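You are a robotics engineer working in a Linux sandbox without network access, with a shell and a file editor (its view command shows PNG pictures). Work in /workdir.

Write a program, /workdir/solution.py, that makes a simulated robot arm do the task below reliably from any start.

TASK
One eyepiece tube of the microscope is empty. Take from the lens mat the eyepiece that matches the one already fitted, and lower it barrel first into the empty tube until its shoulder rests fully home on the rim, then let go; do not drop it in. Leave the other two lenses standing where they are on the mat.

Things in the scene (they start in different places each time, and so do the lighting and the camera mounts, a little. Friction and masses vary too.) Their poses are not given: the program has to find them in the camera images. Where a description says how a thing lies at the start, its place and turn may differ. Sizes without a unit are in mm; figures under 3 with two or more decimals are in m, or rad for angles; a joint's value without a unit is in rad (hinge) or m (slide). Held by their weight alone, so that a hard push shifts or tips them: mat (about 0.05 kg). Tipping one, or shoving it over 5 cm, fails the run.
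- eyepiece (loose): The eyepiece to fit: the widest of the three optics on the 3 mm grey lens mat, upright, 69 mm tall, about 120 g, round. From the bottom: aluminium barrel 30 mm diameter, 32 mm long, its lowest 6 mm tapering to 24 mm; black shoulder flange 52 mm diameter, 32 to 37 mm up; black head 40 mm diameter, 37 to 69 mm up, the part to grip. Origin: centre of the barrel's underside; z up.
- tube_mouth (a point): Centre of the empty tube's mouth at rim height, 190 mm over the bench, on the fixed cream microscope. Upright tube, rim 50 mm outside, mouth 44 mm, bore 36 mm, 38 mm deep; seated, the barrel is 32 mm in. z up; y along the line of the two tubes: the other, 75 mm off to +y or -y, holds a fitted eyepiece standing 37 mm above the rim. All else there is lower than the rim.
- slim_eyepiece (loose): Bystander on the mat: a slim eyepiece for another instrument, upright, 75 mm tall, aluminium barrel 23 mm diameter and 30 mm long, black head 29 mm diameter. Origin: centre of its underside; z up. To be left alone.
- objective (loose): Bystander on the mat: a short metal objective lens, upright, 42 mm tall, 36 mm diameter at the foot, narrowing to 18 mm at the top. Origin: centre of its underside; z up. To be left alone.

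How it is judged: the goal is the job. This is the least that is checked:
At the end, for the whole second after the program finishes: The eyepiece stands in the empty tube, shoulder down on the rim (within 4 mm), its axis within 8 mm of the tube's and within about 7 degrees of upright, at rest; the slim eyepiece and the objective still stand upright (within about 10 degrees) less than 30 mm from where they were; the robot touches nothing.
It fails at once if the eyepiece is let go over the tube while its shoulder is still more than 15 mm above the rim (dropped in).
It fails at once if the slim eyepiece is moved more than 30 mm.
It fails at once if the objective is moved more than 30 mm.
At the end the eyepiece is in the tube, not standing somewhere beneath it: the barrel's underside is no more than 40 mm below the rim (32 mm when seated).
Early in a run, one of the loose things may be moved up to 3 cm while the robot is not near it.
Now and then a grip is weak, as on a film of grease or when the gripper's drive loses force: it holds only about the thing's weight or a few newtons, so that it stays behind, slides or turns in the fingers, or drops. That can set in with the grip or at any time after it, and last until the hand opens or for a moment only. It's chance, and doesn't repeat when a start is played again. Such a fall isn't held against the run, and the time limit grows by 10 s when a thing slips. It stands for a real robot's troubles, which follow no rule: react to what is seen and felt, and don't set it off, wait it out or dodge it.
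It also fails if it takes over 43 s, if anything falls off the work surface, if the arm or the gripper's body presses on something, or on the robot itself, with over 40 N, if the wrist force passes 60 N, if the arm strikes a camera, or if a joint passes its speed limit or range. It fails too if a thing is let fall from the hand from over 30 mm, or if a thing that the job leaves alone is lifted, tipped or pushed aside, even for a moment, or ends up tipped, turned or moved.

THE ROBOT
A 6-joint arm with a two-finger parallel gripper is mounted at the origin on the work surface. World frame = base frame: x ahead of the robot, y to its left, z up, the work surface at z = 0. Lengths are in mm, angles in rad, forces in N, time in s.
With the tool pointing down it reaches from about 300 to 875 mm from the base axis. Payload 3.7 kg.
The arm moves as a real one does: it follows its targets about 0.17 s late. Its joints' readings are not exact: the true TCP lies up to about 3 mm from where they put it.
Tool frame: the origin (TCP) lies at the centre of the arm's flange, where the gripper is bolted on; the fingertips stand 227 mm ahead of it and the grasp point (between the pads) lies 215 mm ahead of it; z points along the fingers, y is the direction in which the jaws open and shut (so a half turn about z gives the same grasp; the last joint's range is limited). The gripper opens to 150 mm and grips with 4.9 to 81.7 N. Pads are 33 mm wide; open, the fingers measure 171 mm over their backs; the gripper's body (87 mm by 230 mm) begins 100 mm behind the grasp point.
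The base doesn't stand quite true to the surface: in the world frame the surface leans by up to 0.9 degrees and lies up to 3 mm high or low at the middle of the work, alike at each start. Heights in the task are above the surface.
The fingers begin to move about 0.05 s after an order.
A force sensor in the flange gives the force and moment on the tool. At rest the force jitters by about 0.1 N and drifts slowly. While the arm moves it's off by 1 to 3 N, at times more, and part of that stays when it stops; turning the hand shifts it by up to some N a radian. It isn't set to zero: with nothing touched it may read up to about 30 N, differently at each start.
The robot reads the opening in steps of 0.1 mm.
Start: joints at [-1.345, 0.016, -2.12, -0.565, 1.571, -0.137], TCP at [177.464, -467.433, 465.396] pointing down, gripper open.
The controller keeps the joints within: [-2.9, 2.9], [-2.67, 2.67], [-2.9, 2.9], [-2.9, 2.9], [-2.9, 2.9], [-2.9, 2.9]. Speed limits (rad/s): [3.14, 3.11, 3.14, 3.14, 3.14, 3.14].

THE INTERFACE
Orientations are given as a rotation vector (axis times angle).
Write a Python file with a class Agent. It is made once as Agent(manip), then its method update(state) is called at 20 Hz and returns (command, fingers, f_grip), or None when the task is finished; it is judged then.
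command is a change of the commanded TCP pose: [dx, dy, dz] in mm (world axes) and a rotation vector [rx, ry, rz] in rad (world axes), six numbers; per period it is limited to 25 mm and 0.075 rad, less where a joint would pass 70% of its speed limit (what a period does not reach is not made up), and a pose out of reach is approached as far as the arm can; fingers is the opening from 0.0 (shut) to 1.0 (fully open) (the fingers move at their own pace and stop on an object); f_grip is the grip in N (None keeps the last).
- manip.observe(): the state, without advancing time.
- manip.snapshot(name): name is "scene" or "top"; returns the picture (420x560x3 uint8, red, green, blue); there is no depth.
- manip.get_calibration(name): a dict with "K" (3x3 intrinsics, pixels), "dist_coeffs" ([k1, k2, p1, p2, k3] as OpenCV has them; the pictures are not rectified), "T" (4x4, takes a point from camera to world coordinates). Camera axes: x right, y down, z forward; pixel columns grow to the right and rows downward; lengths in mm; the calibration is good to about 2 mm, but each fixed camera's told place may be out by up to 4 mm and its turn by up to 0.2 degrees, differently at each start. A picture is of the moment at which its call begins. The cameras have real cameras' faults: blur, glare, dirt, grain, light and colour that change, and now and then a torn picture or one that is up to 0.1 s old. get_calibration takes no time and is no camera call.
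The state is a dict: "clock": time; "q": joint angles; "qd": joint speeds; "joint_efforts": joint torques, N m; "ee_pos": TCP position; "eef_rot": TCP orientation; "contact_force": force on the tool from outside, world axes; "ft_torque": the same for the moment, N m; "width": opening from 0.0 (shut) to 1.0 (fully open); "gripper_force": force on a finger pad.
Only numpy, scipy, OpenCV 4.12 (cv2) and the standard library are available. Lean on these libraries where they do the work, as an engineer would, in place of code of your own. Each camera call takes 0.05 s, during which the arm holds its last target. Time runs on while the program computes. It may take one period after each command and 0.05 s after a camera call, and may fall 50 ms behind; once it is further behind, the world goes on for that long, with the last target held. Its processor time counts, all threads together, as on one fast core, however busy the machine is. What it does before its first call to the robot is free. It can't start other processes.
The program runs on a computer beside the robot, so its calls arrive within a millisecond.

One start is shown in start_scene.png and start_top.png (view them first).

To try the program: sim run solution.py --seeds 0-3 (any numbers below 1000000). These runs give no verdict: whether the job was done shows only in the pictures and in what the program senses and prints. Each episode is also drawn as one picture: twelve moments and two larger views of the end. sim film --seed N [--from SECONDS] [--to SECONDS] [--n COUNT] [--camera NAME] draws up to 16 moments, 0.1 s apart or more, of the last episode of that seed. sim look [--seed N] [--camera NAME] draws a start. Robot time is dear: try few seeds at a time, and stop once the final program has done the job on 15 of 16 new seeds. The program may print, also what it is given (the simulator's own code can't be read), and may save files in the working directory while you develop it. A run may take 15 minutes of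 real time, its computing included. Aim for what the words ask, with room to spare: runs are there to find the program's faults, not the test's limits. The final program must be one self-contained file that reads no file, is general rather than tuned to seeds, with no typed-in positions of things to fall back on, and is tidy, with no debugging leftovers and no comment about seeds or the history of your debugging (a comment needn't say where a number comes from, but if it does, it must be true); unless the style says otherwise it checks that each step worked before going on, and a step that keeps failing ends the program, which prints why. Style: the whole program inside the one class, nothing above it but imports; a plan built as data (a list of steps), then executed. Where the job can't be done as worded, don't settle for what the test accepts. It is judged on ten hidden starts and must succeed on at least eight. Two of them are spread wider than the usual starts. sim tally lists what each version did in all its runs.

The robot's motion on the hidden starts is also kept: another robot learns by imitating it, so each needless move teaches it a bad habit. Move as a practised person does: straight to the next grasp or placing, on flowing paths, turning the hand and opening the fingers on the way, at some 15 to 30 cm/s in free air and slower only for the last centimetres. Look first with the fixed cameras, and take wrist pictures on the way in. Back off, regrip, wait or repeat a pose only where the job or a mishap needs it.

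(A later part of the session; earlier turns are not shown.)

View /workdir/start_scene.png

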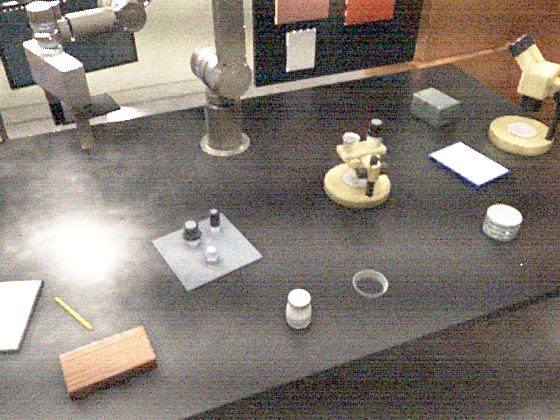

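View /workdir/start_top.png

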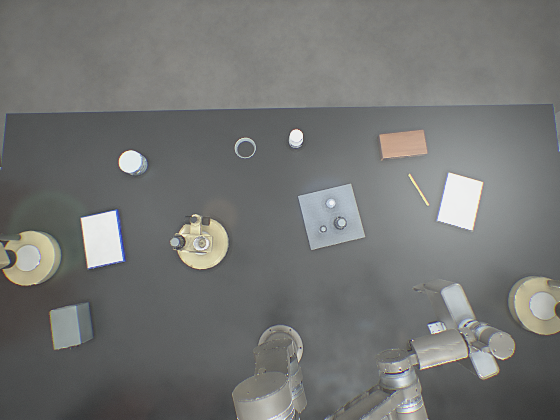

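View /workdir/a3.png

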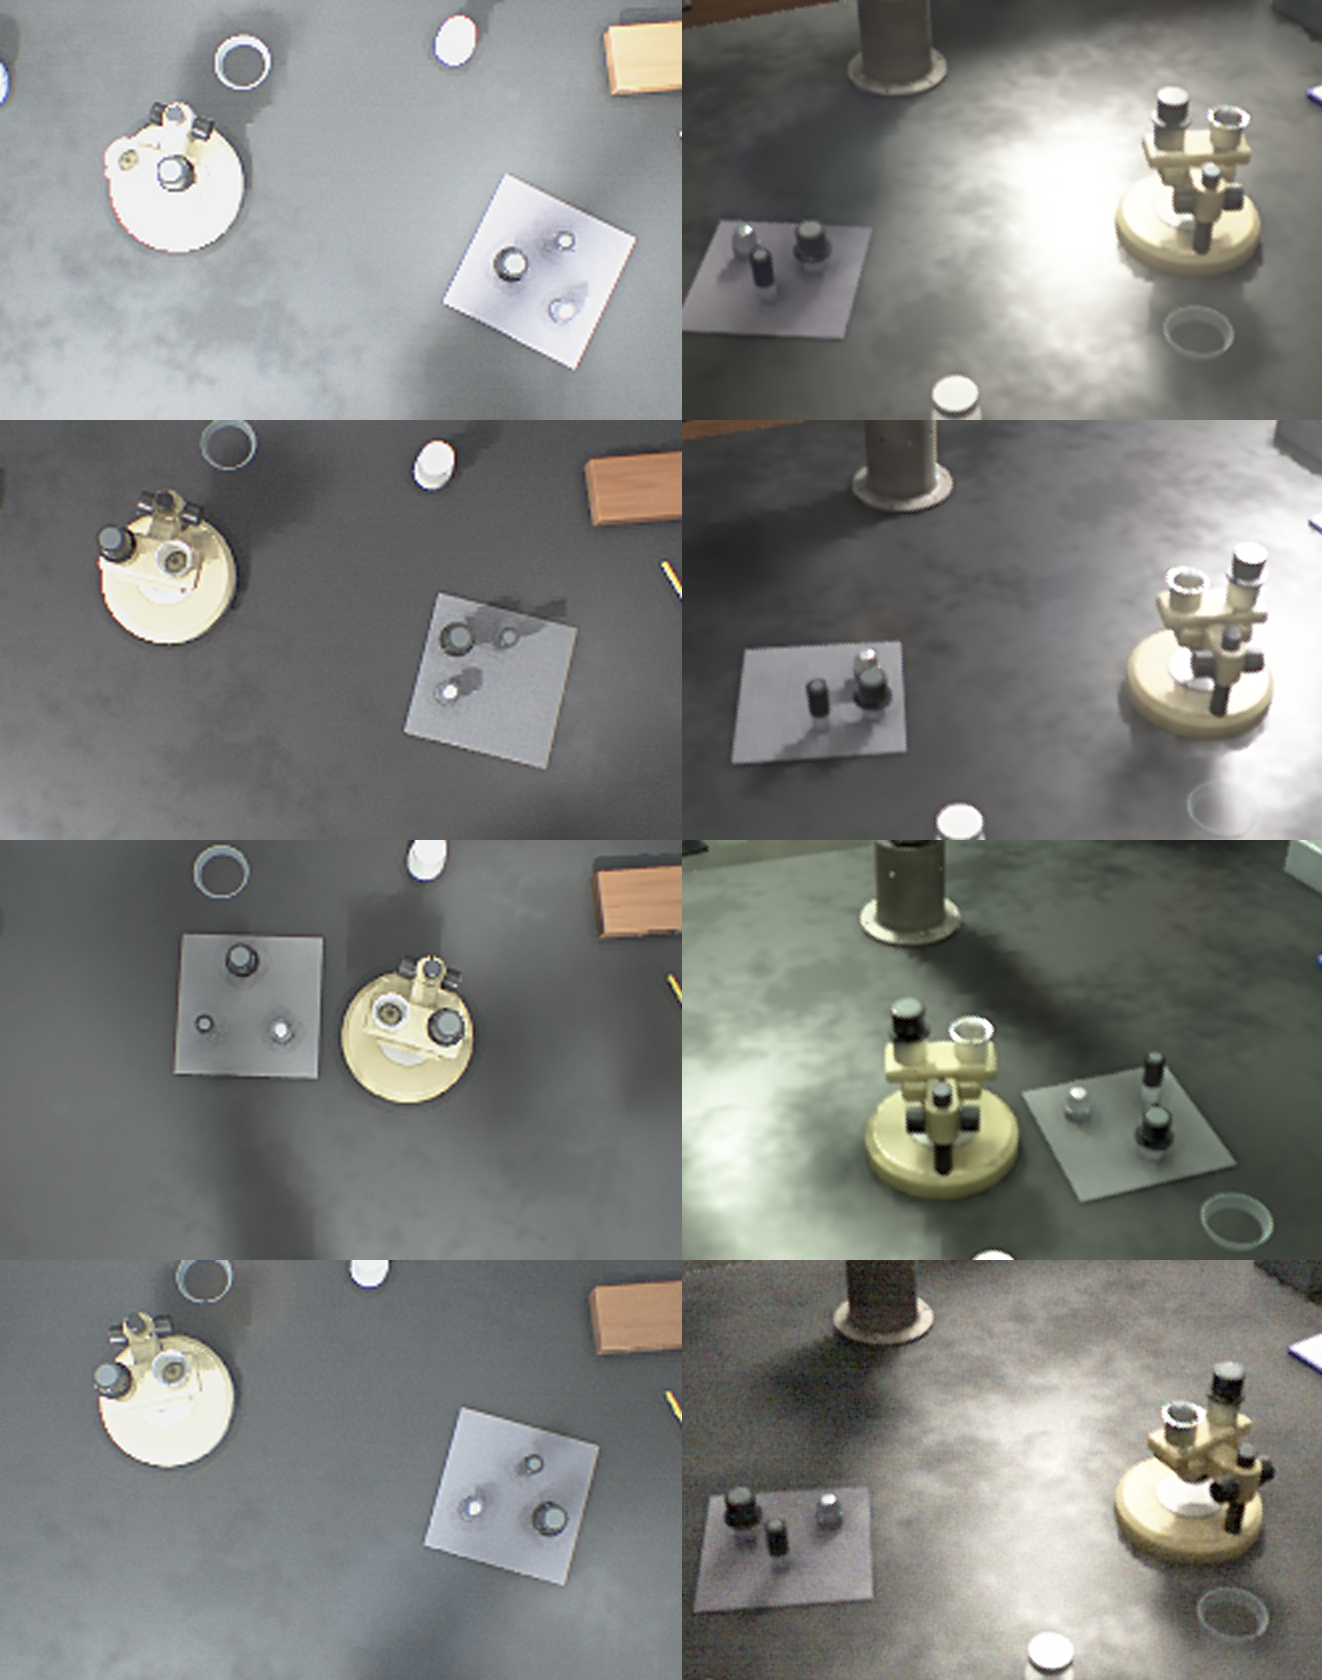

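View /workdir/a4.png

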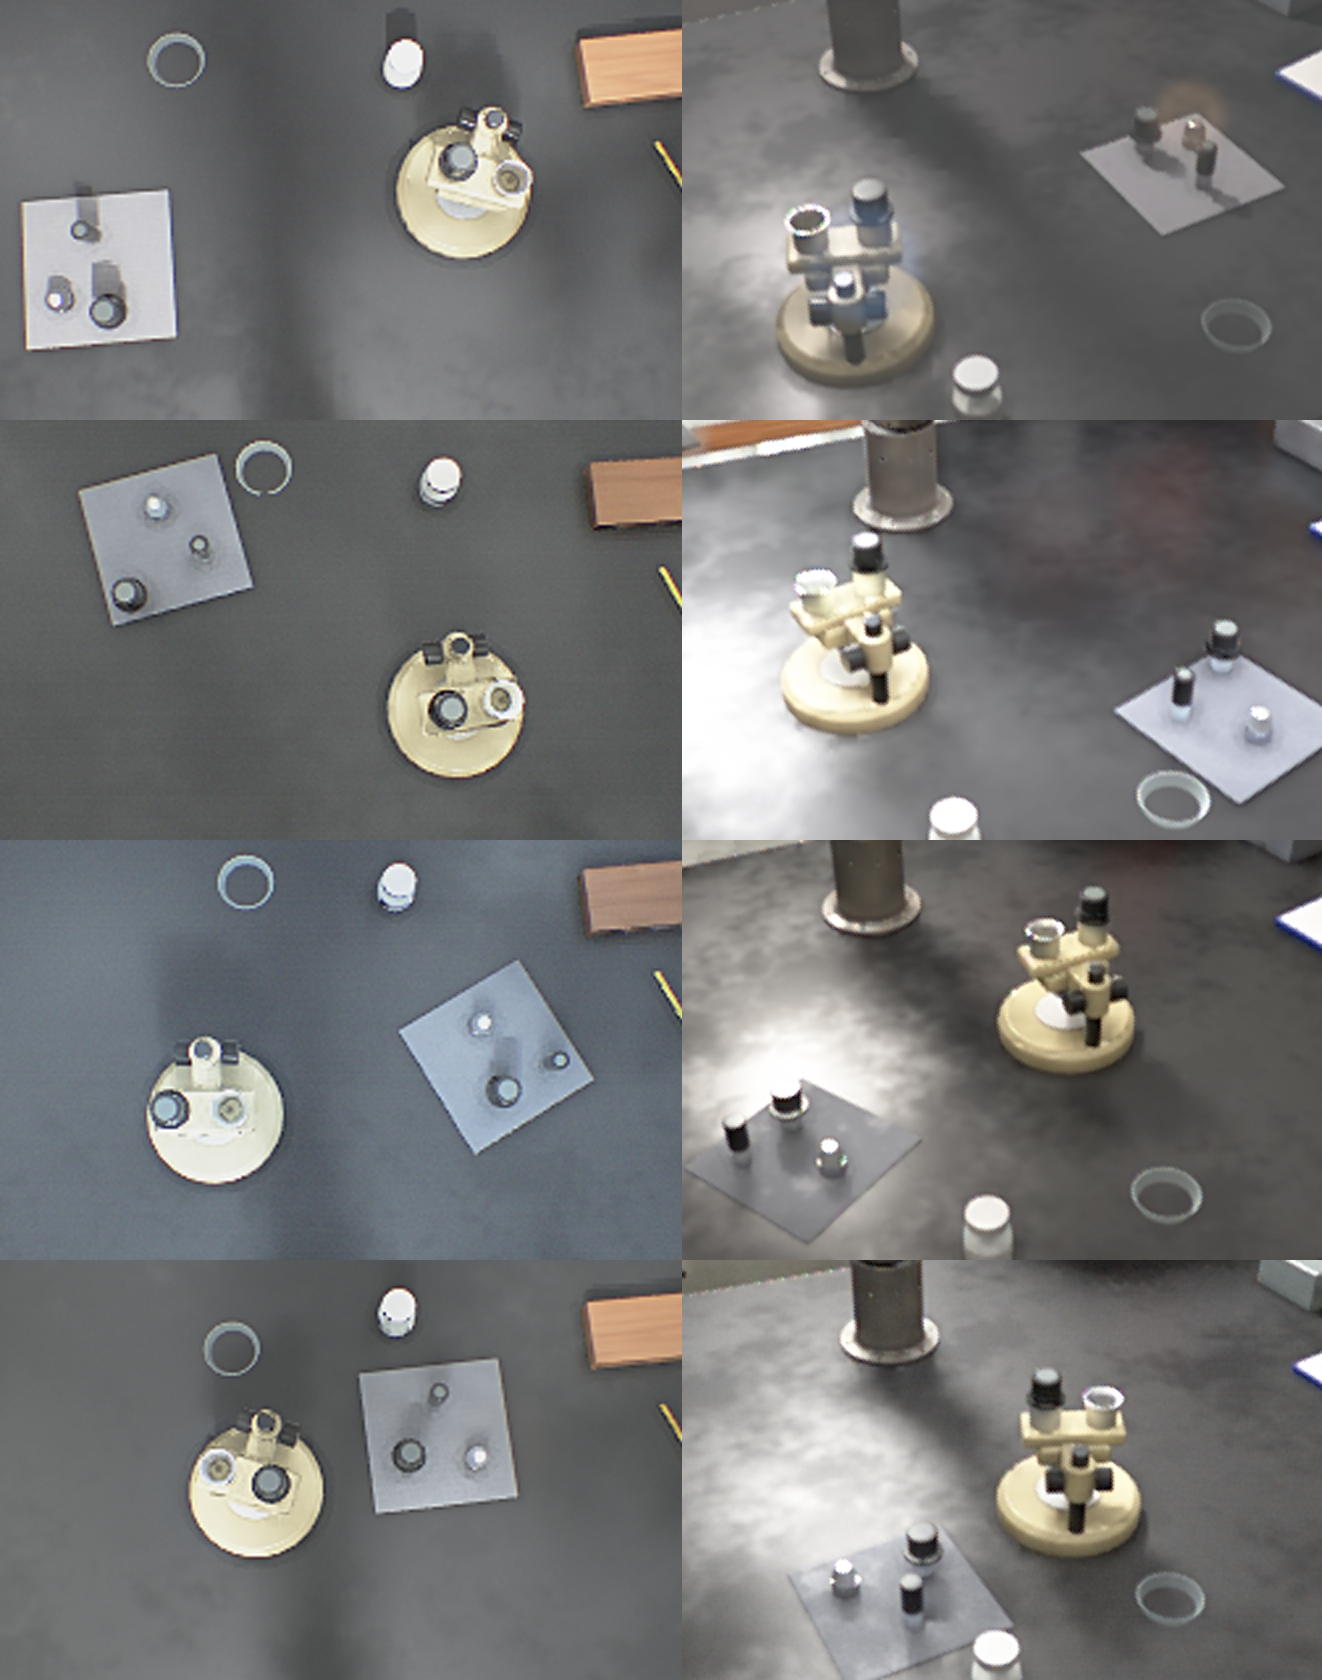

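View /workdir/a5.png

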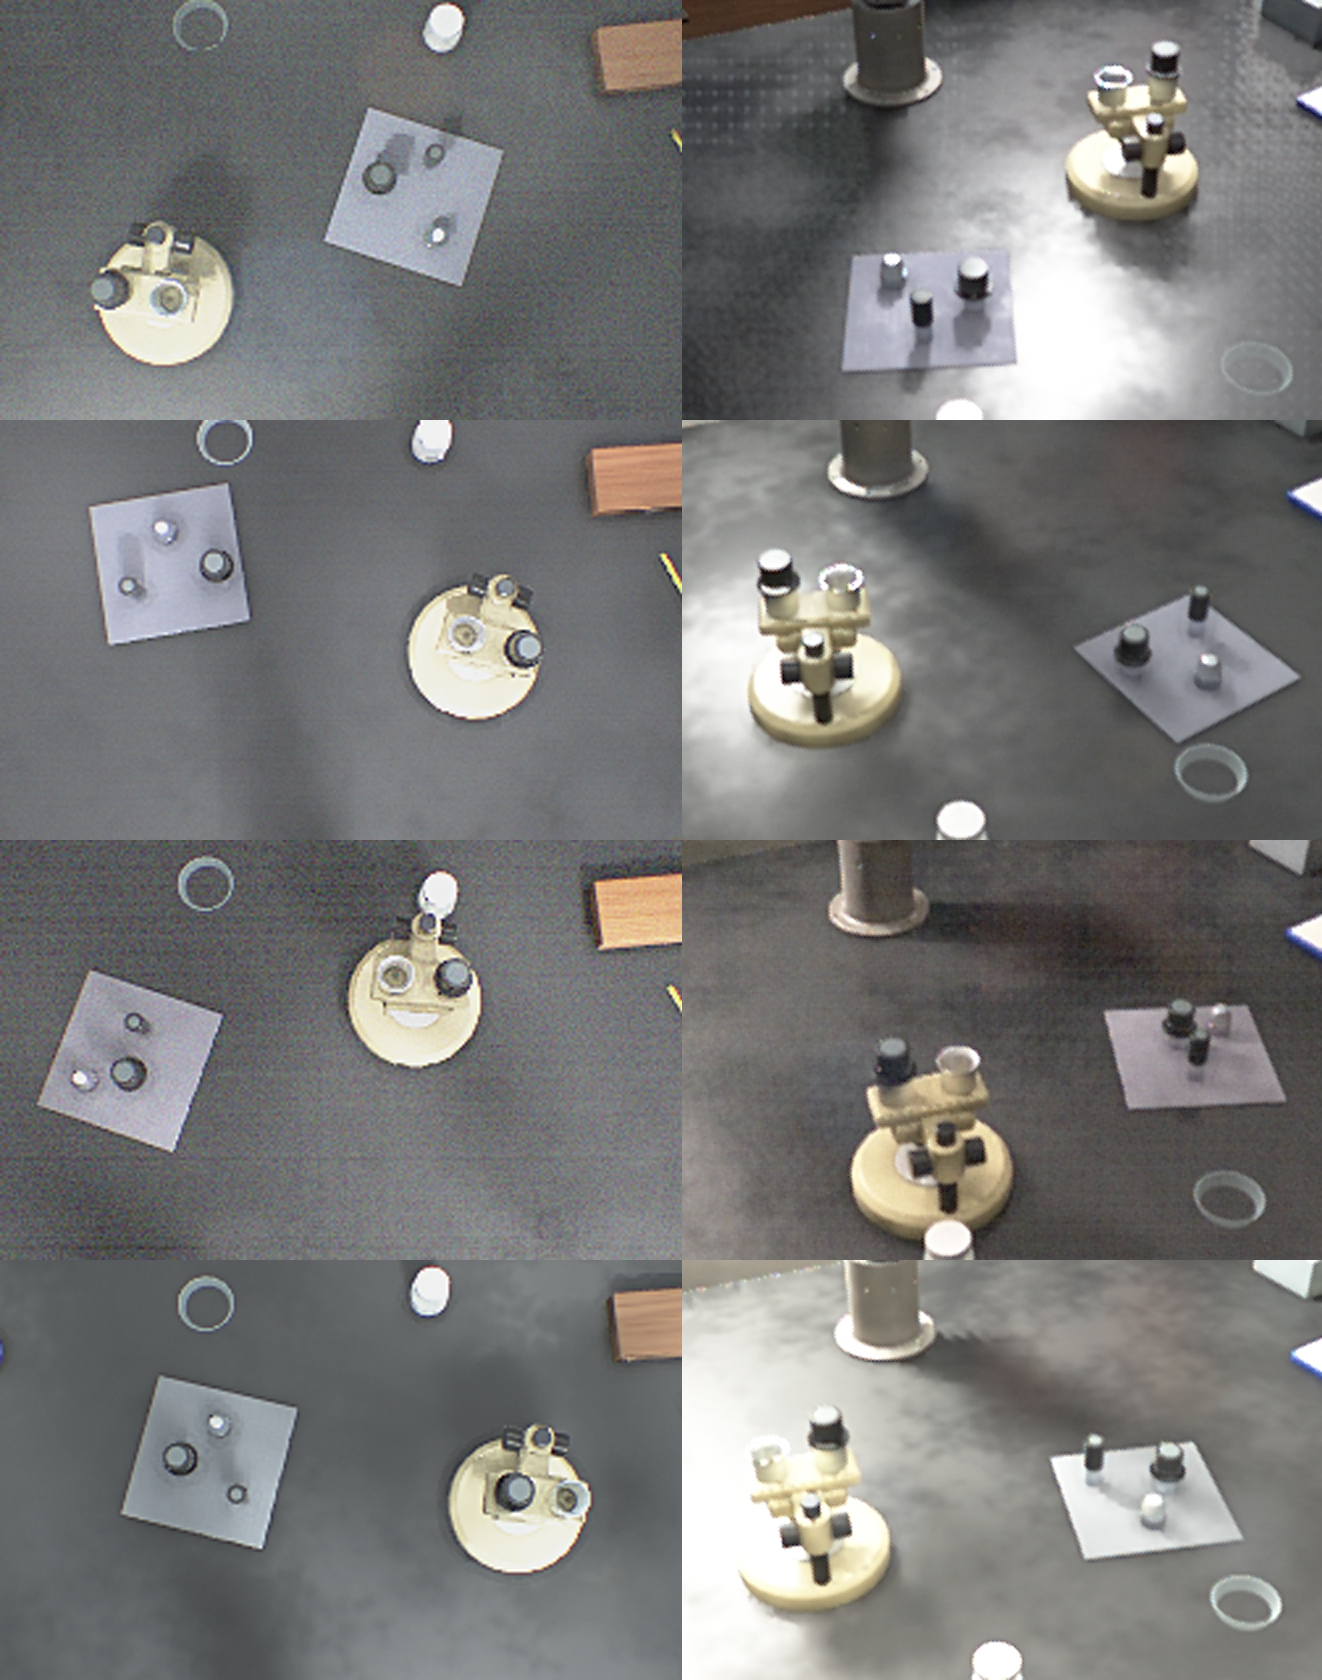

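```bash
cd /workdir; cat > lib.py <<'E'
import pickle,glob,cv2,numpy as np
def proj(cal,P):
    T=np.linalg.inv(cal['T']); P=np.asarray(P,float)
    c=P@T[:3,:3].T+T[:3,3]; x=c[...,0]/c[...,2]; y=c[...,1]/c[...,2]; r=x*x+y*y
    k1,k2,p1,p2,k3=cal['dist_coeffs']; s=1+r*(k1+r*(k2+r*k3)); K=cal['K']
    return np.stack([K[0,0]*(x*s+2*p1*x*y+p2*(r+2*x*x))+K[0,2],K[1,1]*(y*s+p1*(r+2*y*y)+2*p2*x*y)+K[1,2]],-1)
def back(cal,uv,z):
    n=cv2.undistortPoints(np.array(uv,float).reshape(1,1,2),cal['K'],cal['dist_coeffs']).ravel()
    d=cal['T'][:3,:3]@[*n,1]; o=cal['T'][:3,3]; return o+d*(z-o[2])/d[2]
def ray(cal,uv): 
    o=cal['T'][:3,3]; d=back(cal,uv,0)-o; return o,d/np.linalg.norm(d)
def tri(d,a,b):
    A=0;B=0
    for c,uv in(('top',a),('scene',b)):
        o,v=ray(d[c+'_cal'],uv); M=np.eye(3)-np.outer(v,v); A=A+M;B=B+M@o
    return np.linalg.solve(A,B)
D=[pickle.load(open(f,'rb')) for f in sorted(glob.glob('data/g*.pkl'))]
E
cat > v2.py <<'E'
from lib import *
rows=[]
for i,(a,b) in {14:((408,195),(258,250)),19:((258,222),(392,200)),4:((175,165),(523,190))}.items():
    d=D[i]; a=np.array(a)/2.625+[150,130]; b=np.array(b)/2+[120,110]
    a=a.astype(int);b=b.astype(int);print(i,a,b)
    A=np.mean(d['top'],0)[a[1]-35:a[1]+35,a[0]-35:a[0]+35];B=np.mean(d['scene'],0)[b[1]-56:b[1]+56,b[0]-56:b[0]+56]
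    rows.append(np.vstack([cv2.resize(x,(560,560),interpolation=cv2.INTER_CUBIC) for x in (A,B)]))
cv2.imwrite('a.png',np.clip(np.hstack(rows)[...,::-1],0,255).astype('uint8'))
E
python v2.py
```

View /workdir/a.png

```text
14 [305 204] [249 235]
19 [248 214] [316 210]
4 [216 192] [381 205]
```

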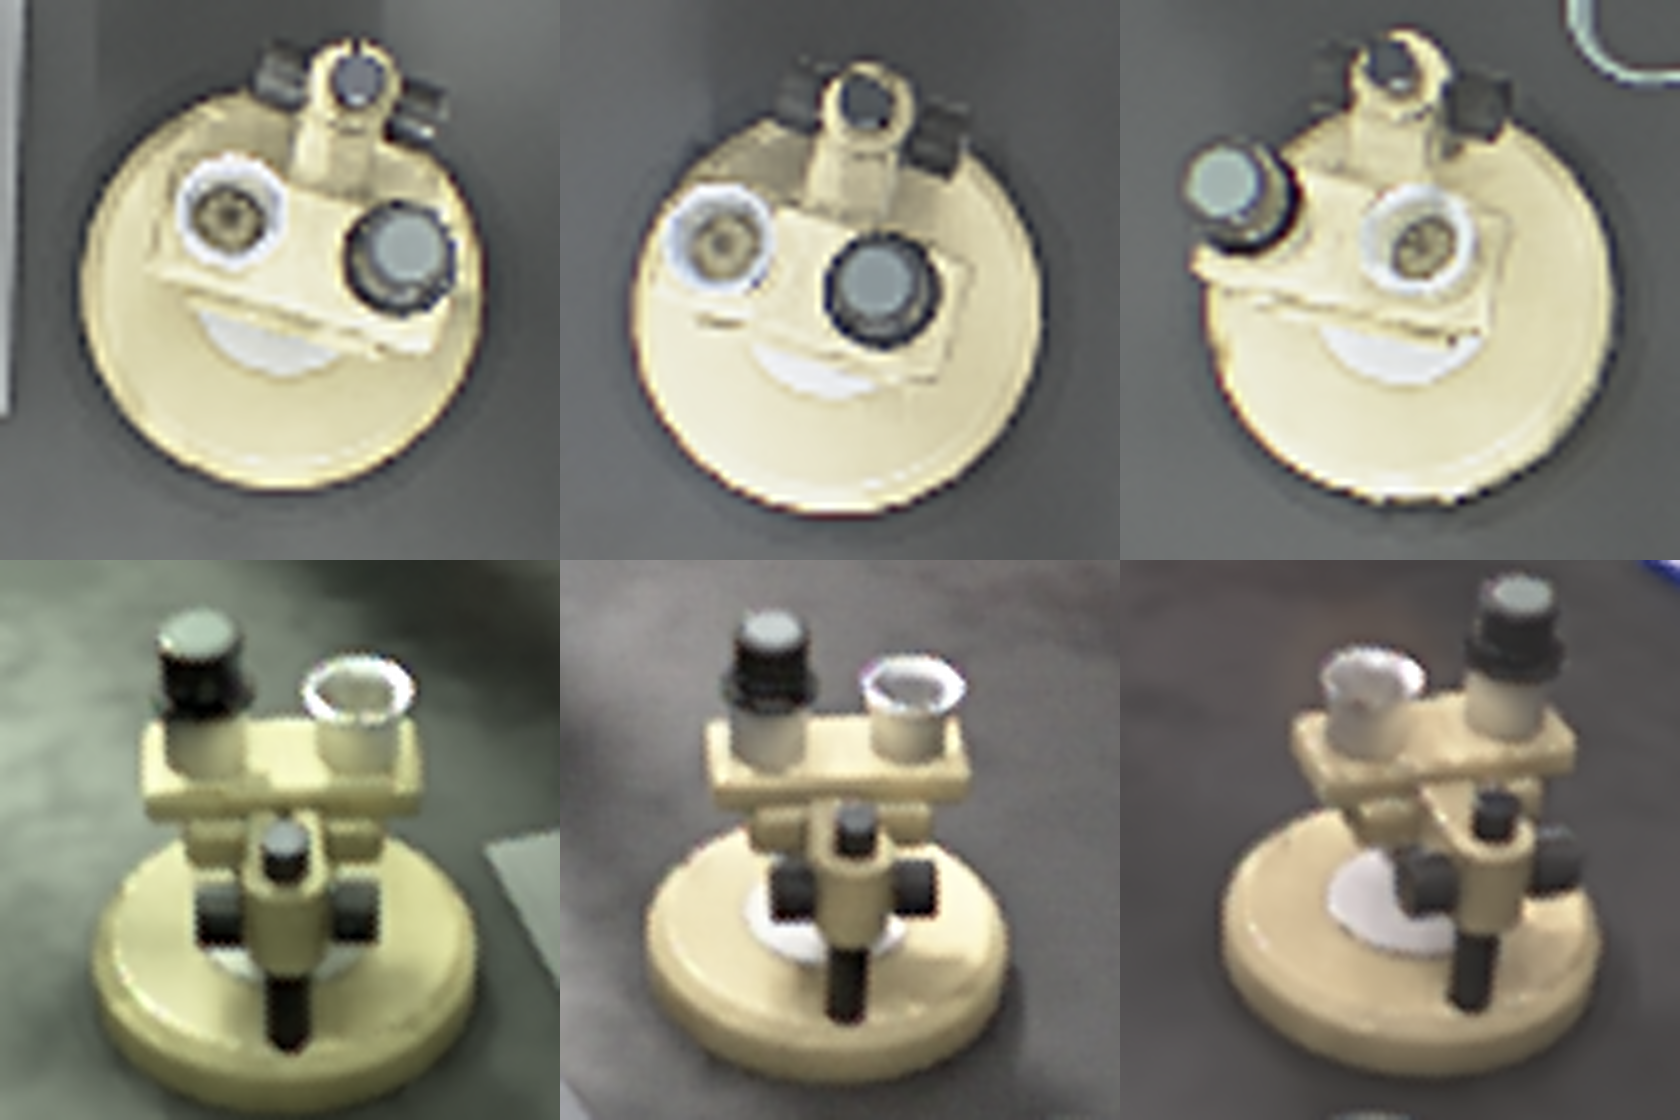

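```bash
cd /workdir; cat > v3.py <<'E'
from lib import *
np.set_printoptions(precision=1,suppress=True)
O={14:((305,204),(249,235),0),19:((248,214),(316,210),560),4:((216,192),(381,205),1120)}
P={14:dict(eye=((408,250),(201,632)),rim=((231,209),(359,690)),cap=((357,80),(285,836)),base=((283,288),(286,950)),bl=((80,288),(92,960)),br=((487,288),(479,960))),
19:dict(eye=((878,283),(772,631)),rim=((720,238),(913,684)),cap=((866,99),(855,817)),base=((838,312),(828,935)),bl=((633,312),(646,945)),br=((1043,312),(1008,945))),
4:dict(eye=((1222,183),(1521,594)),rim=((1418,238),(1373,675)),cap=((1390,68),(1496,802)),base=((1412,298),(1412,925)),bl=((1208,298),(1222,935)),br=((1616,298),(1602,935)))}
for i in O:
    a,b,ox=O[i]; d=D[i]; R={}
    for k,(p,q) in P[i].items():
        u=(np.array(p)-[ox,0]+.5)/8-.5+np.array(a)-35; v=(np.array(q)-[ox,560]+.5)/5-.5+np.array(b)-56
        R[k]=tri(d,u,v) if k not in('bl','br') else np.r_[back(d['top_cal'],u,15),back(d['scene_cal'],v,15)]
    m=(R['eye']+R['rim'])[:2]/2; y=(R['eye']-R['rim'])[:2]; print(np.linalg.norm(y)); y/=np.linalg.norm(y); y*=np.sign(y[1]); x=np.array([y[1],-y[0]])
    for k in ('eye','rim','cap','base'): print(i,k,R[k],np.array([(R[k][:2]-m)@x,(R[k][:2]-m)@y]))
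    print(np.linalg.norm((R['bl']-R['br'])[:3]),np.linalg.norm((R['bl']-R['br'])[3:]))
d=D[14]
c=[back(d['top_cal'],np.array(p)/2.625+[150,130],3) for p in ((182,94),(324,98),(318,238),(174,233))]
print([np.linalg.norm(c[i]-c[i-1]) for i in range(4)])
rows=[]
for i,(a,b) in {14:((250,165),(450,280)),4:((400,250),(265,240)),6:((565,195),(90,320))}.items():
    d=D[i]; a=np.array(a)/2.625+[150,130]; b=np.array(b)/2+[120,110]
    a=a.astype(int);b=b.astype(int);print(i,a,b)
    A=np.mean(d['top'],0)[a[1]-35:a[1]+35,a[0]-35:a[0]+35];B=np.mean(d['scene'],0)[b[1]-46:b[1]+46,b[0]-46:b[0]+46]
    rows.append(np.vstack([cv2.resize(x,(560,560),interpolation=cv2.INTER_CUBIC) for x in (A,B)]))
cv2.imwrite('a.png',np.clip(np.hstack(rows)[...,::-1],0,255).astype('uint8'))
for d in D: print([ [round(float(np.abs(np.float32(x)-np.median(d[c],0)).mean()),1) for x in d[c][:5]] for c in('top','scene')])
E
python v3.py
```

View /workdir/a.png

```text
75.77804930101506
14 eye [ 545.  -152.2  227. ] [  0.  -37.9]
14 rim [566.9 -79.6 192. ] [ 0.  37.9]
14 cap [ 630.9 -136.9  165.5] [77.9  1.6]
14 base [ 555.9 -114.2   21.7] [-0.5  1.6]
204.61220212143607 202.40174627601448
75.11425109990383
19 eye [518.5  64.4 230.9] [ -0.  -37.6]
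19 rim [541.8 135.8 197. ] [-0.  37.6]
19 cap [606.7  75.9 171.3] [80.3  0.8]
19 base [528.7 104.   26.9] [-2.6  3.3]
203.64935617440523 204.5895500818238
75.67209282205403
4 eye [614.4 289.9 232.8] [-0.  37.8]
4 rim [601.4 215.4 196.4] [ -0.  -37.8]
4 cap [685.1 238.8 167.1] [78.4 -0.3]
4 base [609.1 255.7  26.1] [0.6 3.2]
205.62655710037203 207.8271796876735
[np.float64(219.46398430078003), np.float64(223.70775359833232), np.float64(220.51405588144547), np.float64(221.69451190947328)]
14 [245 192] [345 250]
4 [302 225] [252 230]
6 [365 204] [165 270]
[[16.7, 17.9, 16.5, 19.1, 16.7], [2.0, 8.9, 1.0, 1.9, 7.7]]
[[5.2, 4.3, 4.7, 4.8, 4.7], [5.3, 3.4, 5.6, 6.1, 9.1]]
[[4.8, 7.4, 4.7, 4.8, 10.0], [11.1, 7.2, 2.1, 1.8, 1.9]]
[[0.8, 0.8, 0.8, 0.8, 0.8], [12.5, 10.9, 11.8, 13.2, 13.7]]
[[0.8, 15.9, 0.7, 0.7, 16.7], [0.5, 0.5, 0.7, 4.3, 0.8]]
[[2.6, 12.6, 10.6, 3.0, 8.3], [3.5, 2.8, 4.4, 11.5, 5.4]]
[[10.3, 8.1, 7.1, 10.3, 13.5], [0.1, 0.1, 0.1, 0.1, 0.1]]
[[11.1, 1.9, 1.9, 4.2, 1.9], [1.9, 16.1, 1.2, 2.0, 3.0]]
[[12.9, 11.1, 12.4, 20.0, 15.0], [0.1, 0.1, 0.1, 0.1, 0.1]]
[[18.6, 18.7, 18.5, 21.2, 19.0], [4.9, 9.5, 9.8, 0.9, 2.9]]
[[9.7, 1.5, 0.3, 1.5, 2.3], [13.2, 7.4, 8.2, 15.0, 8.3]]
[[9.2, 9.0, 10.5, 11.8, 14.8], [1.4, 1.3, 1.4, 1.3, 6.0]]
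[[2.6, 2.6, 2.6, 3.7, 6.7], [12.9, 4.3, 1.0, 4.4, 13.6]]
[[2.4, 6.8, 2.6, 7.6, 6.0], [3.7, 0.8, 9.9, 0.4, 0.4]]
[[0.8, 0.8, 3.1, 0.8, 0.8], [2.1, 14.8, 5.4, 0.4, 1.9]]
[[9.8, 9.1, 8.4, 7.8, 10.5], [12.8, 11.1, 12.1, 12.5, 14.0]]
[[18.1, 1.2, 4.2, 1.4, 11.5], [11.7, 0.1, 0.1, 5.6, 0.1]]
[[3.1, 3.8, 10.7, 10.3, 5.1], [0.1, 11.0, 0.1, 0.1, 0.1]]
[[14.9, 12.5, 11.5, 14.4, 14.9], [0.6, 0.6, 3.3, 11.5, 1.3]]
[[3.2, 11.0, 3.8, 8.1, 0.1], [7.4, 10.6, 0.8, 12.5, 4.8]]
[[9.7, 9.6, 9.6, 9.7, 9.7], [1.7, 2.4, 2.2, 1.7, 1.7]]
[[3.6, 3.6, 3.6, 3.6, 3.6], [1.3, 10.3, 1.3, 1.3, 17.2]]
[[11.4, 12.2, 11.6, 11.5, 11.5], [8.5, 7.1, 4.3, 4.6, 3.7]]
[[2.0, 5.3, 3.3, 8.2, 1.4], [1.6, 2.2, 2.9, 20.8, 1.7]]
```

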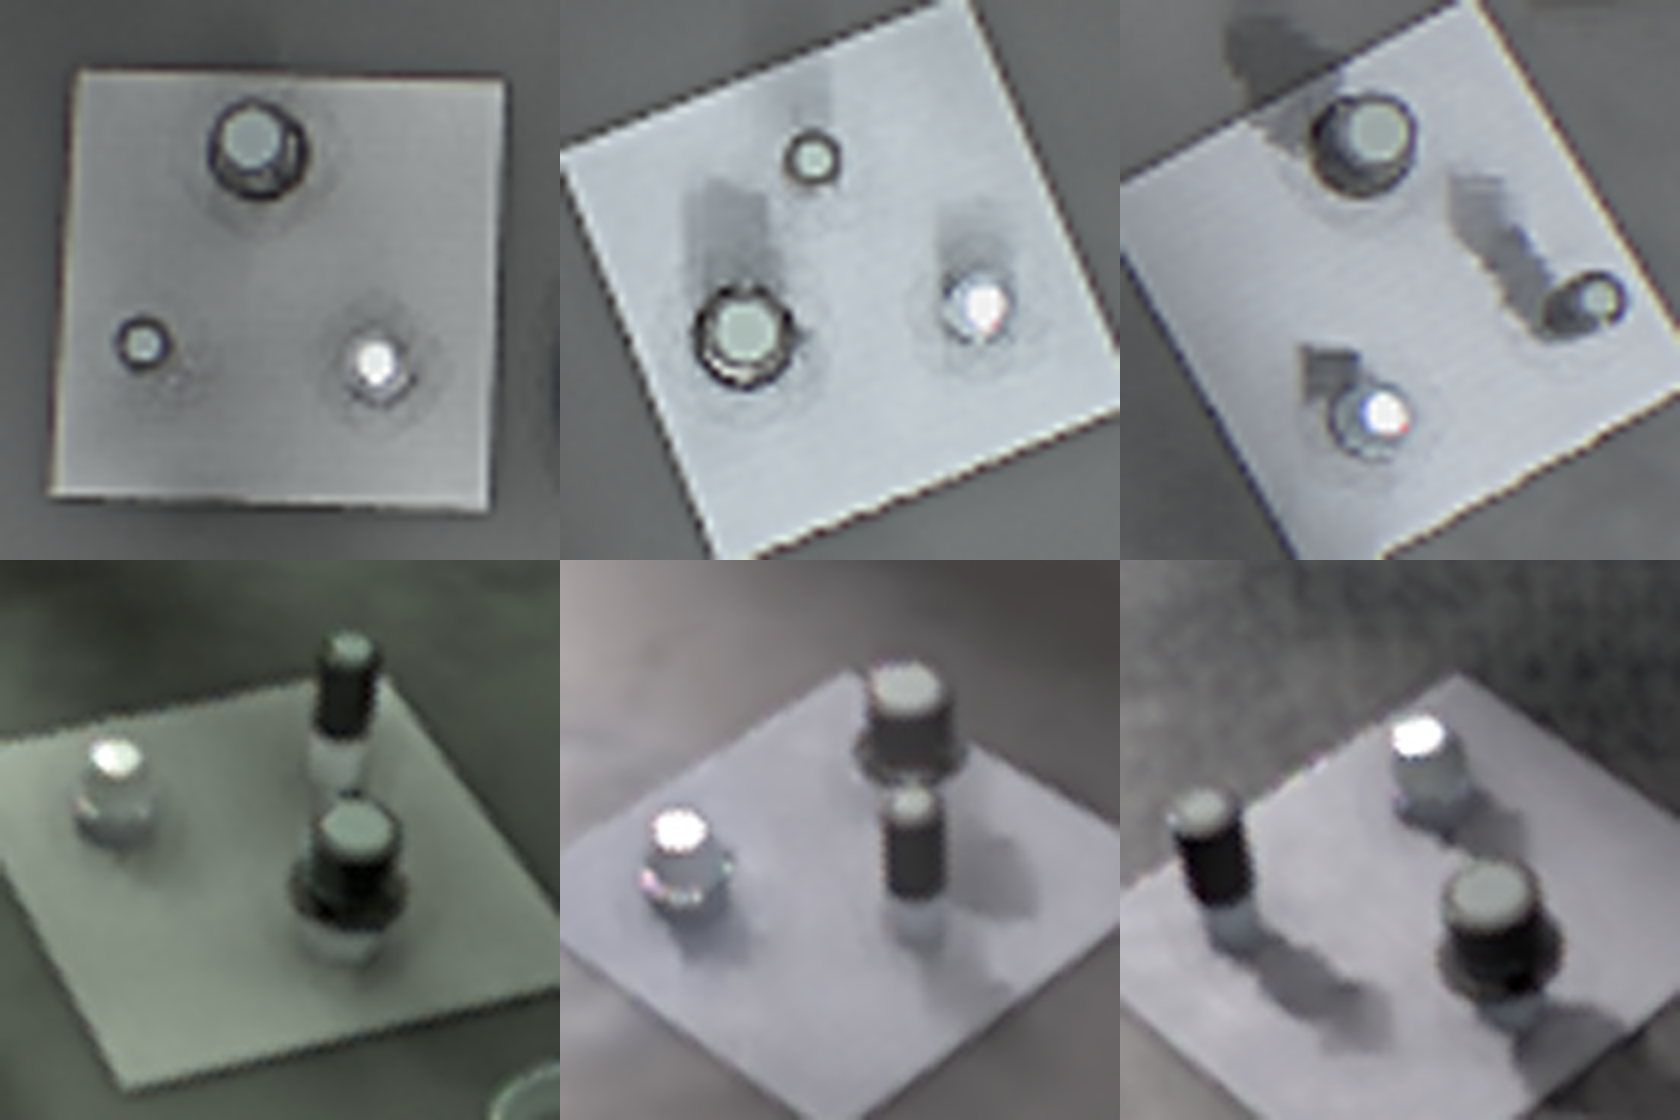

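```bash
cd /workdir; cat > vis.py <<'E'
import cv2
import numpy as np
from scipy.spatial.transform import Rotation


class Vis:
    CAMERAS = ("top", "scene")
    REACH = (300.0, 875.0)
    MAT_SIDE, MAT_TOP = 220.0, 3.0
    RIM_Z, TUBE_OFFSET = 190.0, 37.5
    G = dict(br=102,bh=21,px=79,pr=11,ph=163,cr=20,c0=85,c1=140,kz=105,kr=16,k1=44,bx=27,by=62,b0=135,b1=152,tr=21,bore=18,gl=15,sgl=10)

    def __init__(self, cal):
        self.cal = cal
        self.edges = {}

    @staticmethod
    def drum(radius, low, high, at=(0, 0), top_radius=None):
        """Corner points of an upright cylinder or cone."""
        turn = np.linspace(0, 2 * np.pi, 24, endpoint=False)
        ring = np.c_[np.cos(turn), np.sin(turn)]
        return np.vstack([np.c_[at + r * ring, np.full(len(ring), z)]
                          for r, z in ((radius, low), (top_radius or radius, high))])

    @staticmethod
    def block(half_x, half_y, low, high):
        return np.array([(x, y, z) for x in (-half_x, half_x) for y in (-half_y, half_y) for z in (low, high)], float)

    def shape(self, name, side=1):
        drum=self.drum; g=self.G
        if name == "eyepiece":
            return [(drum(15, 0, 32), 0.5), (drum(26, 32, 37), 0.0), (drum(20, 37, 68), 0.0), (drum(g['gl'], 69, 69), 0.5)]
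        if name == "slim":
            return [(drum(11.5, 0, 30), 0.5), (drum(14.5, 30, 74), 0.0), (drum(g['sgl'], 75, 75), 0.5)]
        if name == "objective":
            return [(drum(18, 0, 10), 0.35), (drum(15, 10, 34), 0.5), (drum(9.5, 42, 42), 1.0)]
        if name == "mat":
            return [(self.block(110, 110, 0, 3), 1.0)]
        post, empty, fitted = (g['px'], 0), (0, side * 37.5), (0, -side * 37.5)
        knob = drum(g['kr'], -g['k1'], g['k1'])[:, [0, 2, 1]] + (g['px'], 0, g['kz'])
        return [(drum(g['br'], 0, g['bh']), 0.9), (drum(g['pr'], g['bh'], g['c0'], post), 0.0), (knob, 0.1),
                (self.block(g['bx'], g['by'], g['b0'], g['b1']), 0.9),
                (drum(g['cr'], g['c0'], g['c1'], post), 0.9), (drum(g['pr'], g['c1'], g['ph'], post), 0.1),
                (drum(g['tr'], g['b1'], 186, empty), 0.85), (drum(g['tr'], g['b1'], 190, fitted), 0.85),
                (drum(25, 187, 190, empty), 1.0), (drum(g['bore'], 186, 186, empty), 0.65)] + [
                (points + (*fitted, 158), shade) for points, shade in self.shape("eyepiece")[1:]]

    def project(self, camera, points):
        cal = self.cal[camera]
        local = (np.reshape(points, (-1, 3)) - cal["T"][:3, 3]) @ cal["T"][:3, :3]
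        return cv2.projectPoints(local, np.zeros(3), np.zeros(3), cal["K"], cal["dist_coeffs"])[0][:, 0]

    def rays(self, camera, pixels):
        cal = self.cal[camera]
        flat = cv2.undistortPoints(np.reshape(pixels, (-1, 1, 2)).astype(float), cal["K"], cal["dist_coeffs"])[:, 0]
        return cal["T"][:3, 3], np.c_[flat, np.ones(len(flat))] @ cal["T"][:3, :3].T

    def unproject(self, camera, pixels, height):
        eye, rays = self.rays(camera, pixels)
        return eye + rays * (height - eye[2]) / rays[:, 2:]

    @staticmethod
    def gradient(grey):
        return np.dstack(cv2.spatialGradient(grey)) if grey.dtype==np.uint8 else np.dstack([cv2.Sobel(grey, cv2.CV_32F, 1, 0), cv2.Sobel(grey, cv2.CV_32F, 0, 1)])

    def edge_field(self, grey):
        slope = self.gradient(cv2.GaussianBlur(grey, (0, 0), 0.6))
        size = cv2.magnitude(slope[..., 0], slope[..., 1])
        floor = max(self.FL, 2.5 * np.median(size[::4, ::4]))
        return slope / (size + floor)[..., None]
    FL=40

    def template(self, camera, parts, place, turn):
        """Edge picture of a shape, and where its origin lies in that picture."""
        rot = Rotation.from_rotvec([0, 0, turn]).as_matrix()
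        pixels = self.project(camera, np.vstack([p for p, _ in parts] + [np.zeros(3)]) @ rot.T + place)
        corner = np.floor(pixels.min(0)) - 3
        width, height = (np.ceil(pixels.max(0) - corner) + 4).astype(int)
        fine = np.rint(((pixels - corner + 0.5) * 4 - 0.5) * 16).astype(np.int32)
        canvas = np.full((height * 4, width * 4), 100, np.uint8)
        ends = np.cumsum([len(p) for p, _ in parts])
        for outline, (_, shade) in zip(np.split(fine, ends), parts):
            cv2.fillConvexPoly(canvas, cv2.convexHull(outline), int(250 * shade), shift=4)
        grey = cv2.resize(canvas, (width, height), interpolation=cv2.INTER_AREA).astype(np.float32)
        slope = self.gradient(cv2.GaussianBlur(grey, (0, 0), 0.5))
        return slope / np.linalg.norm(slope, axis=2).sum(), pixels[-1] - corner

    def scores(self, camera, parts, place, turn, spots):
        """How well the shape fits the camera's last picture when put at each of the spots, all near place."""
        pattern, origin = self.template(camera, parts, place, turn)
        at = self.project(camera, spots) - origin
        low = np.floor(at.min(0)).astype(int) - 2
        size = np.ceil(at.max(0)).astype(int) + 3 - low + pattern.shape[1::-1]
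        window = cv2.warpAffine(self.edges[camera], np.float32([[1, 0, -low[0]], [0, 1, -low[1]]]), tuple(size), flags=cv2.INTER_NEAREST)
        fit = cv2.matchTemplate(window, pattern, cv2.TM_CCORR)
        at = (at - low).astype(np.float32)
        return cv2.remap(fit, at[None], None, cv2.INTER_CUBIC)[0]

    @staticmethod
    def grid(place, span, step):
        line = np.arange(-span, span + step / 2, step)
        x, y = np.meshgrid(line, line)
        return np.c_[x.ravel(), y.ravel(), np.zeros(x.size)] + place

    def match(self, camera, parts, place, turn=0.0, span=12.0, step=None):
        spots = self.grid(place, span, step or span / 12)
        fit = self.scores(camera, parts, place, turn, spots)
        return fit.max(), spots[fit.argmax()]

    def survey(self, outlines):
        """Best place and index among flat bright outlines, over all the bench within reach."""
        step=5.0
        x, y = np.meshgrid(np.arange(100, 1000, step), np.arange(-900, 900, step), indexing="ij")
        if not hasattr(self,'plan_view'):
            coarse=self.project("top", np.c_[x[::4,::4].ravel(), y[::4,::4].ravel(), np.full(x[::4,::4].size, 10.)]).reshape(*x[::4,::4].shape,2).astype(np.float32)
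            m=cv2.warpAffine(coarse,np.float32([[4,0,0],[0,4,0]]),x.shape[::-1],borderMode=cv2.BORDER_REPLICATE)
            self.plan_view=self.edge_field(cv2.remap(self.grey['top'],m,None,cv2.INTER_LINEAR))
        reach=np.hypot(x,y)[34:-34,34:-34]
        res=[]
        for o in outlines:
            canvas=np.zeros((69,69),np.uint8)
            cv2.fillConvexPoly(canvas,cv2.convexHull(np.rint((o[:,1::-1]/step+34)*16).astype(np.int32)),255,cv2.LINE_AA,4)
            p=self.gradient(cv2.GaussianBlur(canvas.astype(np.float32),(0,0),.8)); p/=np.linalg.norm(p,axis=2).sum()
            fit=cv2.matchTemplate(self.plan_view,p,cv2.TM_CCORR)*((reach>300)&(reach<875))
            i=np.unravel_index(fit.argmax(),fit.shape)
            res.append((fit[i],np.array([x[34:,34:][i],y[34:,34:][i],0])))
        k=int(np.argmax([r[0] for r in res]))
        return res[k][0],res[k][1],k
E
cat > t1.py <<'E'
from lib import *
from vis import *
import time
cv2.setNumThreads(1)
np.set_printoptions(precision=1,suppress=True,linewidth=200)
def load(d):
    v=Vis({c:d[c+'_cal'] for c in Vis.CAMERAS}); v.grey={}
    for c in v.CAMERAS:
        v.grey[c]=np.mean(d[c][:4],axis=(0,3),dtype=np.float32); v.edges[c]=v.edge_field(v.grey[c])
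    return v
if __name__=='__main__':
  R=[]
  for n,d in enumerate(D):
    t0=time.time(); v=load(d); t1=time.time()
    sb,b,_=v.survey([v.drum(102,0,0)])
    turns=np.radians(np.arange(0,90,5))
    sm,m,k=v.survey([v.block(110,110,0,0)@Rotation.from_rotvec([0,0,t]).as_matrix().T for t in turns]); t2=time.time()
    sh={s:v.shape('scope',s) for s in(1,-1)}
    H=[(sum(v.match(c,sh[s],b,t,15,2.5)[0] for c in v.CAMERAS),s,t) for s in(1,-1) for t in np.radians(np.arange(-180,180,10))]
    H.sort(reverse=True); _,s,t=H[0]; alt=[h for h in H if h[1]!=s][0][0]
    t=max((sum(v.match(c,sh[s],b,u,15,1.5)[0] for c in v.CAMERAS),u) for u in t+np.radians(np.arange(-6,7,1.5)))[1]
    f=[v.match(c,sh[s],b,t,18,.5) for c in v.CAMERAS]; t3=time.time()
    mt=max((v.match('top',v.shape('mat'),m,u,10)[0],u) for u in turns[k]+np.radians(np.arange(-3,4,1)))[1]
    g=[v.match(c,v.shape('mat'),m,mt,18,.5) for c in v.CAMERAS]
    off=g[1][1]-g[0][1]; L={}; out=''
    for nm in('eyepiece','slim','objective'):
        p=g[0][1]+[0,0,3]; sp=v.grid(np.zeros(3),102,3)@Rotation.from_rotvec([0,0,mt]).as_matrix().T+p
        for q in L.values(): sp=sp[np.linalg.norm(sp-q[0][1],axis=1)>36]
        fit=v.scores('top',v.shape(nm),p,0,sp)+v.scores('scene',v.shape(nm),p+off,0,sp+off)
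        q=sp[fit.argmax()]; sec=fit[np.linalg.norm(sp-q,axis=1)>25].max()
        L[nm]=[v.match('top',v.shape(nm),q,0,8,.5),v.match('scene',v.shape(nm),q+off,0,8,.5)]
        out+=' | %.2f %.2f (%.2f/%.2f) %s'%(L[nm][0][0],L[nm][1][0],fit.max(),sec,(L[nm][1][1]-L[nm][0][1]-off)[:2])
    print(n,'base %.2f mat %.2f scope %.2f/%.2f'%(sb,sm,H[0][0],alt),s,round(np.degrees(t)),f[0][1][:2],(f[1][1]-f[0][1])[:2],'mat',g[0][1][:2],off[:2],out)
    R.append(dict(s=s,t=t,f=f,g=g,mt=mt,L=L))
  print(t1-t0,t2-t1,t3-t2,time.time()-t3)
  pickle.dump(R,open('R.pkl','wb'))
E
python t1.py
```

```text
0 base 0.55 mat 0.56 scope 0.88/0.71 1 -16 [ 534.  -282.5] [-11.   3.] mat [559. 262.] [-12.   6.]  | 0.75 0.68 (1.37/0.46) [1. 0.] | 0.45 0.55 (0.92/0.46) [ 1.  -2.5] | 0.67 0.68 (1.33/0.63) [-0.5 -1. ]
1 base 0.49 mat 0.50 scope 1.00/0.82 1 18 [468.5 284. ] [-9.5  0. ] mat [577.  -80.5] [ 5. -7.]  | 0.62 0.62 (1.25/0.49) [ 5.  -1.5] | 0.56 0.47 (0.97/0.57) [-0.5  0. ] | 0.49 0.57 (0.91/0.53) [6.  3.5]
2 base 0.61 mat 0.57 scope 1.05/0.87 -1 4 [588.  176.5] [-10.5   3. ] mat [ 587. -180.] [-3.5 -9.5]  | 0.75 0.18 (0.76/0.58) [-11.5   6. ] | 0.58 0.54 (0.66/0.45) [4.  9.5] | 0.69 0.63 (0.92/0.58) [6.  8.5]
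3 base 0.56 mat 0.47 scope 0.90/0.60 -1 -20 [ 522. -241.] [-15.   2.] mat [595.  183.5] [-18.    6.5]  | 0.55 0.60 (1.11/0.51) [ 0.5 -1.5] | 0.39 0.50 (0.82/0.29) [-2.  -2.5] | 0.76 0.65 (1.39/0.46) [ 1.5 -3.5]
4 base 0.55 mat 0.53 scope 1.05/0.86 -1 -10 [610.  254.5] [-13.    9.5] mat [499.  -86.5] [-4.5  5.5]  | 0.77 0.57 (1.29/0.51) [ 2.  -0.5] | 0.57 0.58 (1.12/0.49) [ 0.5 -1. ] | 0.70 0.64 (1.18/0.48) [ 2.5 -6. ]
5 base 0.55 mat 0.53 scope 0.92/0.66 1 -17 [ 572.  -235.5] [-11.   3.] mat [598.5 257. ] [-11.    6.5]  | 0.78 0.49 (1.20/0.55) [0.5 1. ] | 0.59 0.72 (1.28/0.40) [ 1.  -0.5] | 0.72 0.63 (1.34/0.77) [-0.5  1. ]
6 base 0.55 mat 0.52 scope 1.10/0.85 1 7 [594.  281.5] [-16.5  11. ] mat [ 568.5 -333. ] [-1.  4.]  | 0.76 0.63 (1.36/0.50) [ 3. -1.] | 0.60 0.53 (1.10/0.42) [ 3.5 -2.5] | 0.61 0.61 (1.05/0.53) [ 3.5 -4. ]
7 base 0.54 mat 0.54 scope 1.10/0.87 1 -18 [ 463.  -150.5] [-5.   1.5] mat [543.  162.5] [-7.5  1. ]  | 0.76 0.53 (1.09/0.54) [7.5 1. ] | 0.59 0.54 (0.84/0.46) [7.  1.5] | 0.53 0.55 (0.98/0.56) [8. 1.]
8 base 0.45 mat 0.47 scope 1.06/0.78 1 -20 [ 469.5 -318.5] [-5.  -1.5] mat [396.5 153.5] [-5.   1.5]  | 0.69 0.61 (1.27/0.40) [ 2.  -2.5] | 0.49 0.54 (0.89/0.43) [ 4.5 -4.5] | 0.48 0.53 (0.96/0.70) [-2. -3.]
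9 base 0.48 mat 0.50 scope 0.74/0.56 1 12 [470.  330.5] [-18.    6.5] mat [ 553.5 -181.5] [-9.   0.5]  | 0.74 0.50 (1.15/0.36) [4.  0.5] | 0.49 0.59 (1.01/0.48) [2.5 1. ] | 0.36 0.61 (0.90/0.53) [5.5 2. ]
10 base 0.52 mat 0.53 scope 0.76/0.50 -1 -8 [463.  266.5] [-16.    5.5] mat [ 558.5 -108.5] [-1.5 -3. ]  | 0.81 0.43 (1.23/0.54) [0.  2.5] | 0.49 0.50 (0.91/0.63) [-1.5  1. ] | 0.50 0.51 (0.96/0.59) [4.5 2.5]
11 base 0.58 mat 0.56 scope 0.78/0.60 -1 -6 [588.  203.5] [-11.5  13. ] mat [ 517.5 -312.5] [9.  6.5]  | 0.76 0.52 (1.25/0.43) [ 1.  -1.5] | 0.66 0.41 (1.05/0.46) [ 1.5 -2. ] | 0.60 0.49 (0.96/0.45) [2.5 3. ]
12 base 0.53 mat 0.49 scope 0.86/0.77 1 -16 [563.5 253. ] [-10.5   8.5] mat [ 446.5 -299.5] [8.5 0.5]  | 0.82 0.53 (1.33/0.48) [1.5 0.5] | 0.57 0.60 (1.21/0.36) [ 1.  -0.5] | 0.55 0.52 (0.95/0.51) [2.5 5. ]
13 base 0.57 mat 0.50 scope 0.86/0.63 -1 -12 [634.5 240. ] [-10.5   1. ] mat [ 480.5 -248. ] [ 9.5 -4. ]  | 0.74 0.59 (1.32/0.43) [0.  0.5] | 0.56 0.55 (1.13/0.43) [ 2.5 -1. ] | 0.71 0.55 (1.12/0.62) [4.5 2.5]
14 base 0.53 mat 0.48 scope 0.99/0.77 1 -16 [ 555.5 -118. ] [-9.   8.5] mat [603. 128.] [-6.  8.]  | 0.76 0.66 (1.38/0.48) [-0.5  0. ] | 0.54 0.64 (1.12/0.36) [-2. -1.] | 0.75 0.67 (1.30/0.60) [ 3.5 -3.5]
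15 base 0.60 mat 0.49 scope 0.81/0.63 -1 16 [633.5 246.5] [-14.   5.] mat [ 498.  -280.5] [ 3.5 -1.5]  | 0.78 0.56 (1.32/0.46) [-1.5 -0.5] | 0.62 0.52 (1.17/0.50) [ 1.5 -1. ] | 0.63 0.57 (1.13/0.79) [1.  1.5]
16 base 0.56 mat 0.64 scope 0.75/0.54 -1 -16 [ 593.5 -216. ] [-13.  -2.] mat [487. 337.] [-14.5   1. ]  | 0.77 0.42 (1.16/0.40) [1. 1.] | 0.63 0.50 (1.08/0.54) [0. 2.] | 0.49 0.38 (0.77/0.72) [-4.  -5.5]
17 base 0.53 mat 0.52 scope 1.10/0.68 -1 12 [ 438. -204.] [1.5 3. ] mat [689.5 246. ] [ 2.5 -0.5]  | 0.78 0.49 (1.21/0.59) [-2.  3.] | 0.57 0.65 (1.15/0.28) [-0.5  1. ] | 0.74 0.60 (1.33/0.91) [ 2.  -0.5]
18 base 0.55 mat 0.52 scope 1.19/0.91 -1 3 [443. 153.] [-7.5  4. ] mat [ 533.  -272.5] [-18.   19.5]  | 0.78 0.17 (0.84/0.52) [ 5.5 -8. ] | 0.27 0.59 (0.83/0.54) [ 2. -6.] | 0.72 0.24 (0.88/0.59) [-1.  5.]
19 base 0.54 mat 0.49 scope 1.03/0.79 1 -17 [532.5 104. ] [-15.5   2.5] mat [ 619.  -169.5] [-13.  -2.]  | 0.77 0.55 (0.94/0.64) [ 8. -3.] | 0.58 0.52 (1.06/0.52) [ 5.5 -1.5] | 0.77 0.53 (1.03/0.59) [ 9. -2.]
20 base 0.54 mat 0.57 scope 0.89/0.61 -1 -8 [419.5 253.5] [-12.5   0.5] mat [ 569.5 -121.5] [-4.5  4.5]  | 0.75 0.48 (1.11/0.57) [ 4.  -5.5] | 0.57 0.59 (1.08/0.57) [ 4.5 -6.5] | 0.59 0.60 (1.02/0.59) [ 3.5 -4. ]
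21 base 0.50 mat 0.52 scope 0.87/0.66 1 -15 [ 501.5 -230.5] [-6.   6.5] mat [628.5 244. ] [-2.5  6. ]  | 0.80 0.63 (1.37/0.52) [ 3.  -0.5] | 0.65 0.52 (1.15/0.39) [-2.  2.] | 0.69 0.61 (1.29/0.55) [ 0.  -1.5]
22 base 0.56 mat 0.59 scope 0.94/0.81 1 -4 [ 635.5 -134. ] [-3.5  3. ] mat [542. 298.] [-5.5  4. ]  | 0.76 0.57 (1.31/0.52) [2.5 0. ] | 0.59 0.54 (1.07/0.40) [2.5 0. ] | 0.64 0.60 (1.11/0.62) [ 4. -4.]
23 base 0.57 mat 0.51 scope 0.94/0.75 -1 -6 [ 492.5 -254.5] [ 1.5 -4.5] mat [551.5 208. ] [ 4. -5.]  | 0.78 0.66 (1.41/0.61) [-0.5  0.5] | 0.61 0.45 (0.97/0.35) [ 1.5 -1. ] | 0.71 0.61 (1.31/0.57) [1. 0.]
0.029378652572631836 0.06139039993286133 0.2469160556793213 0.03229665756225586
```

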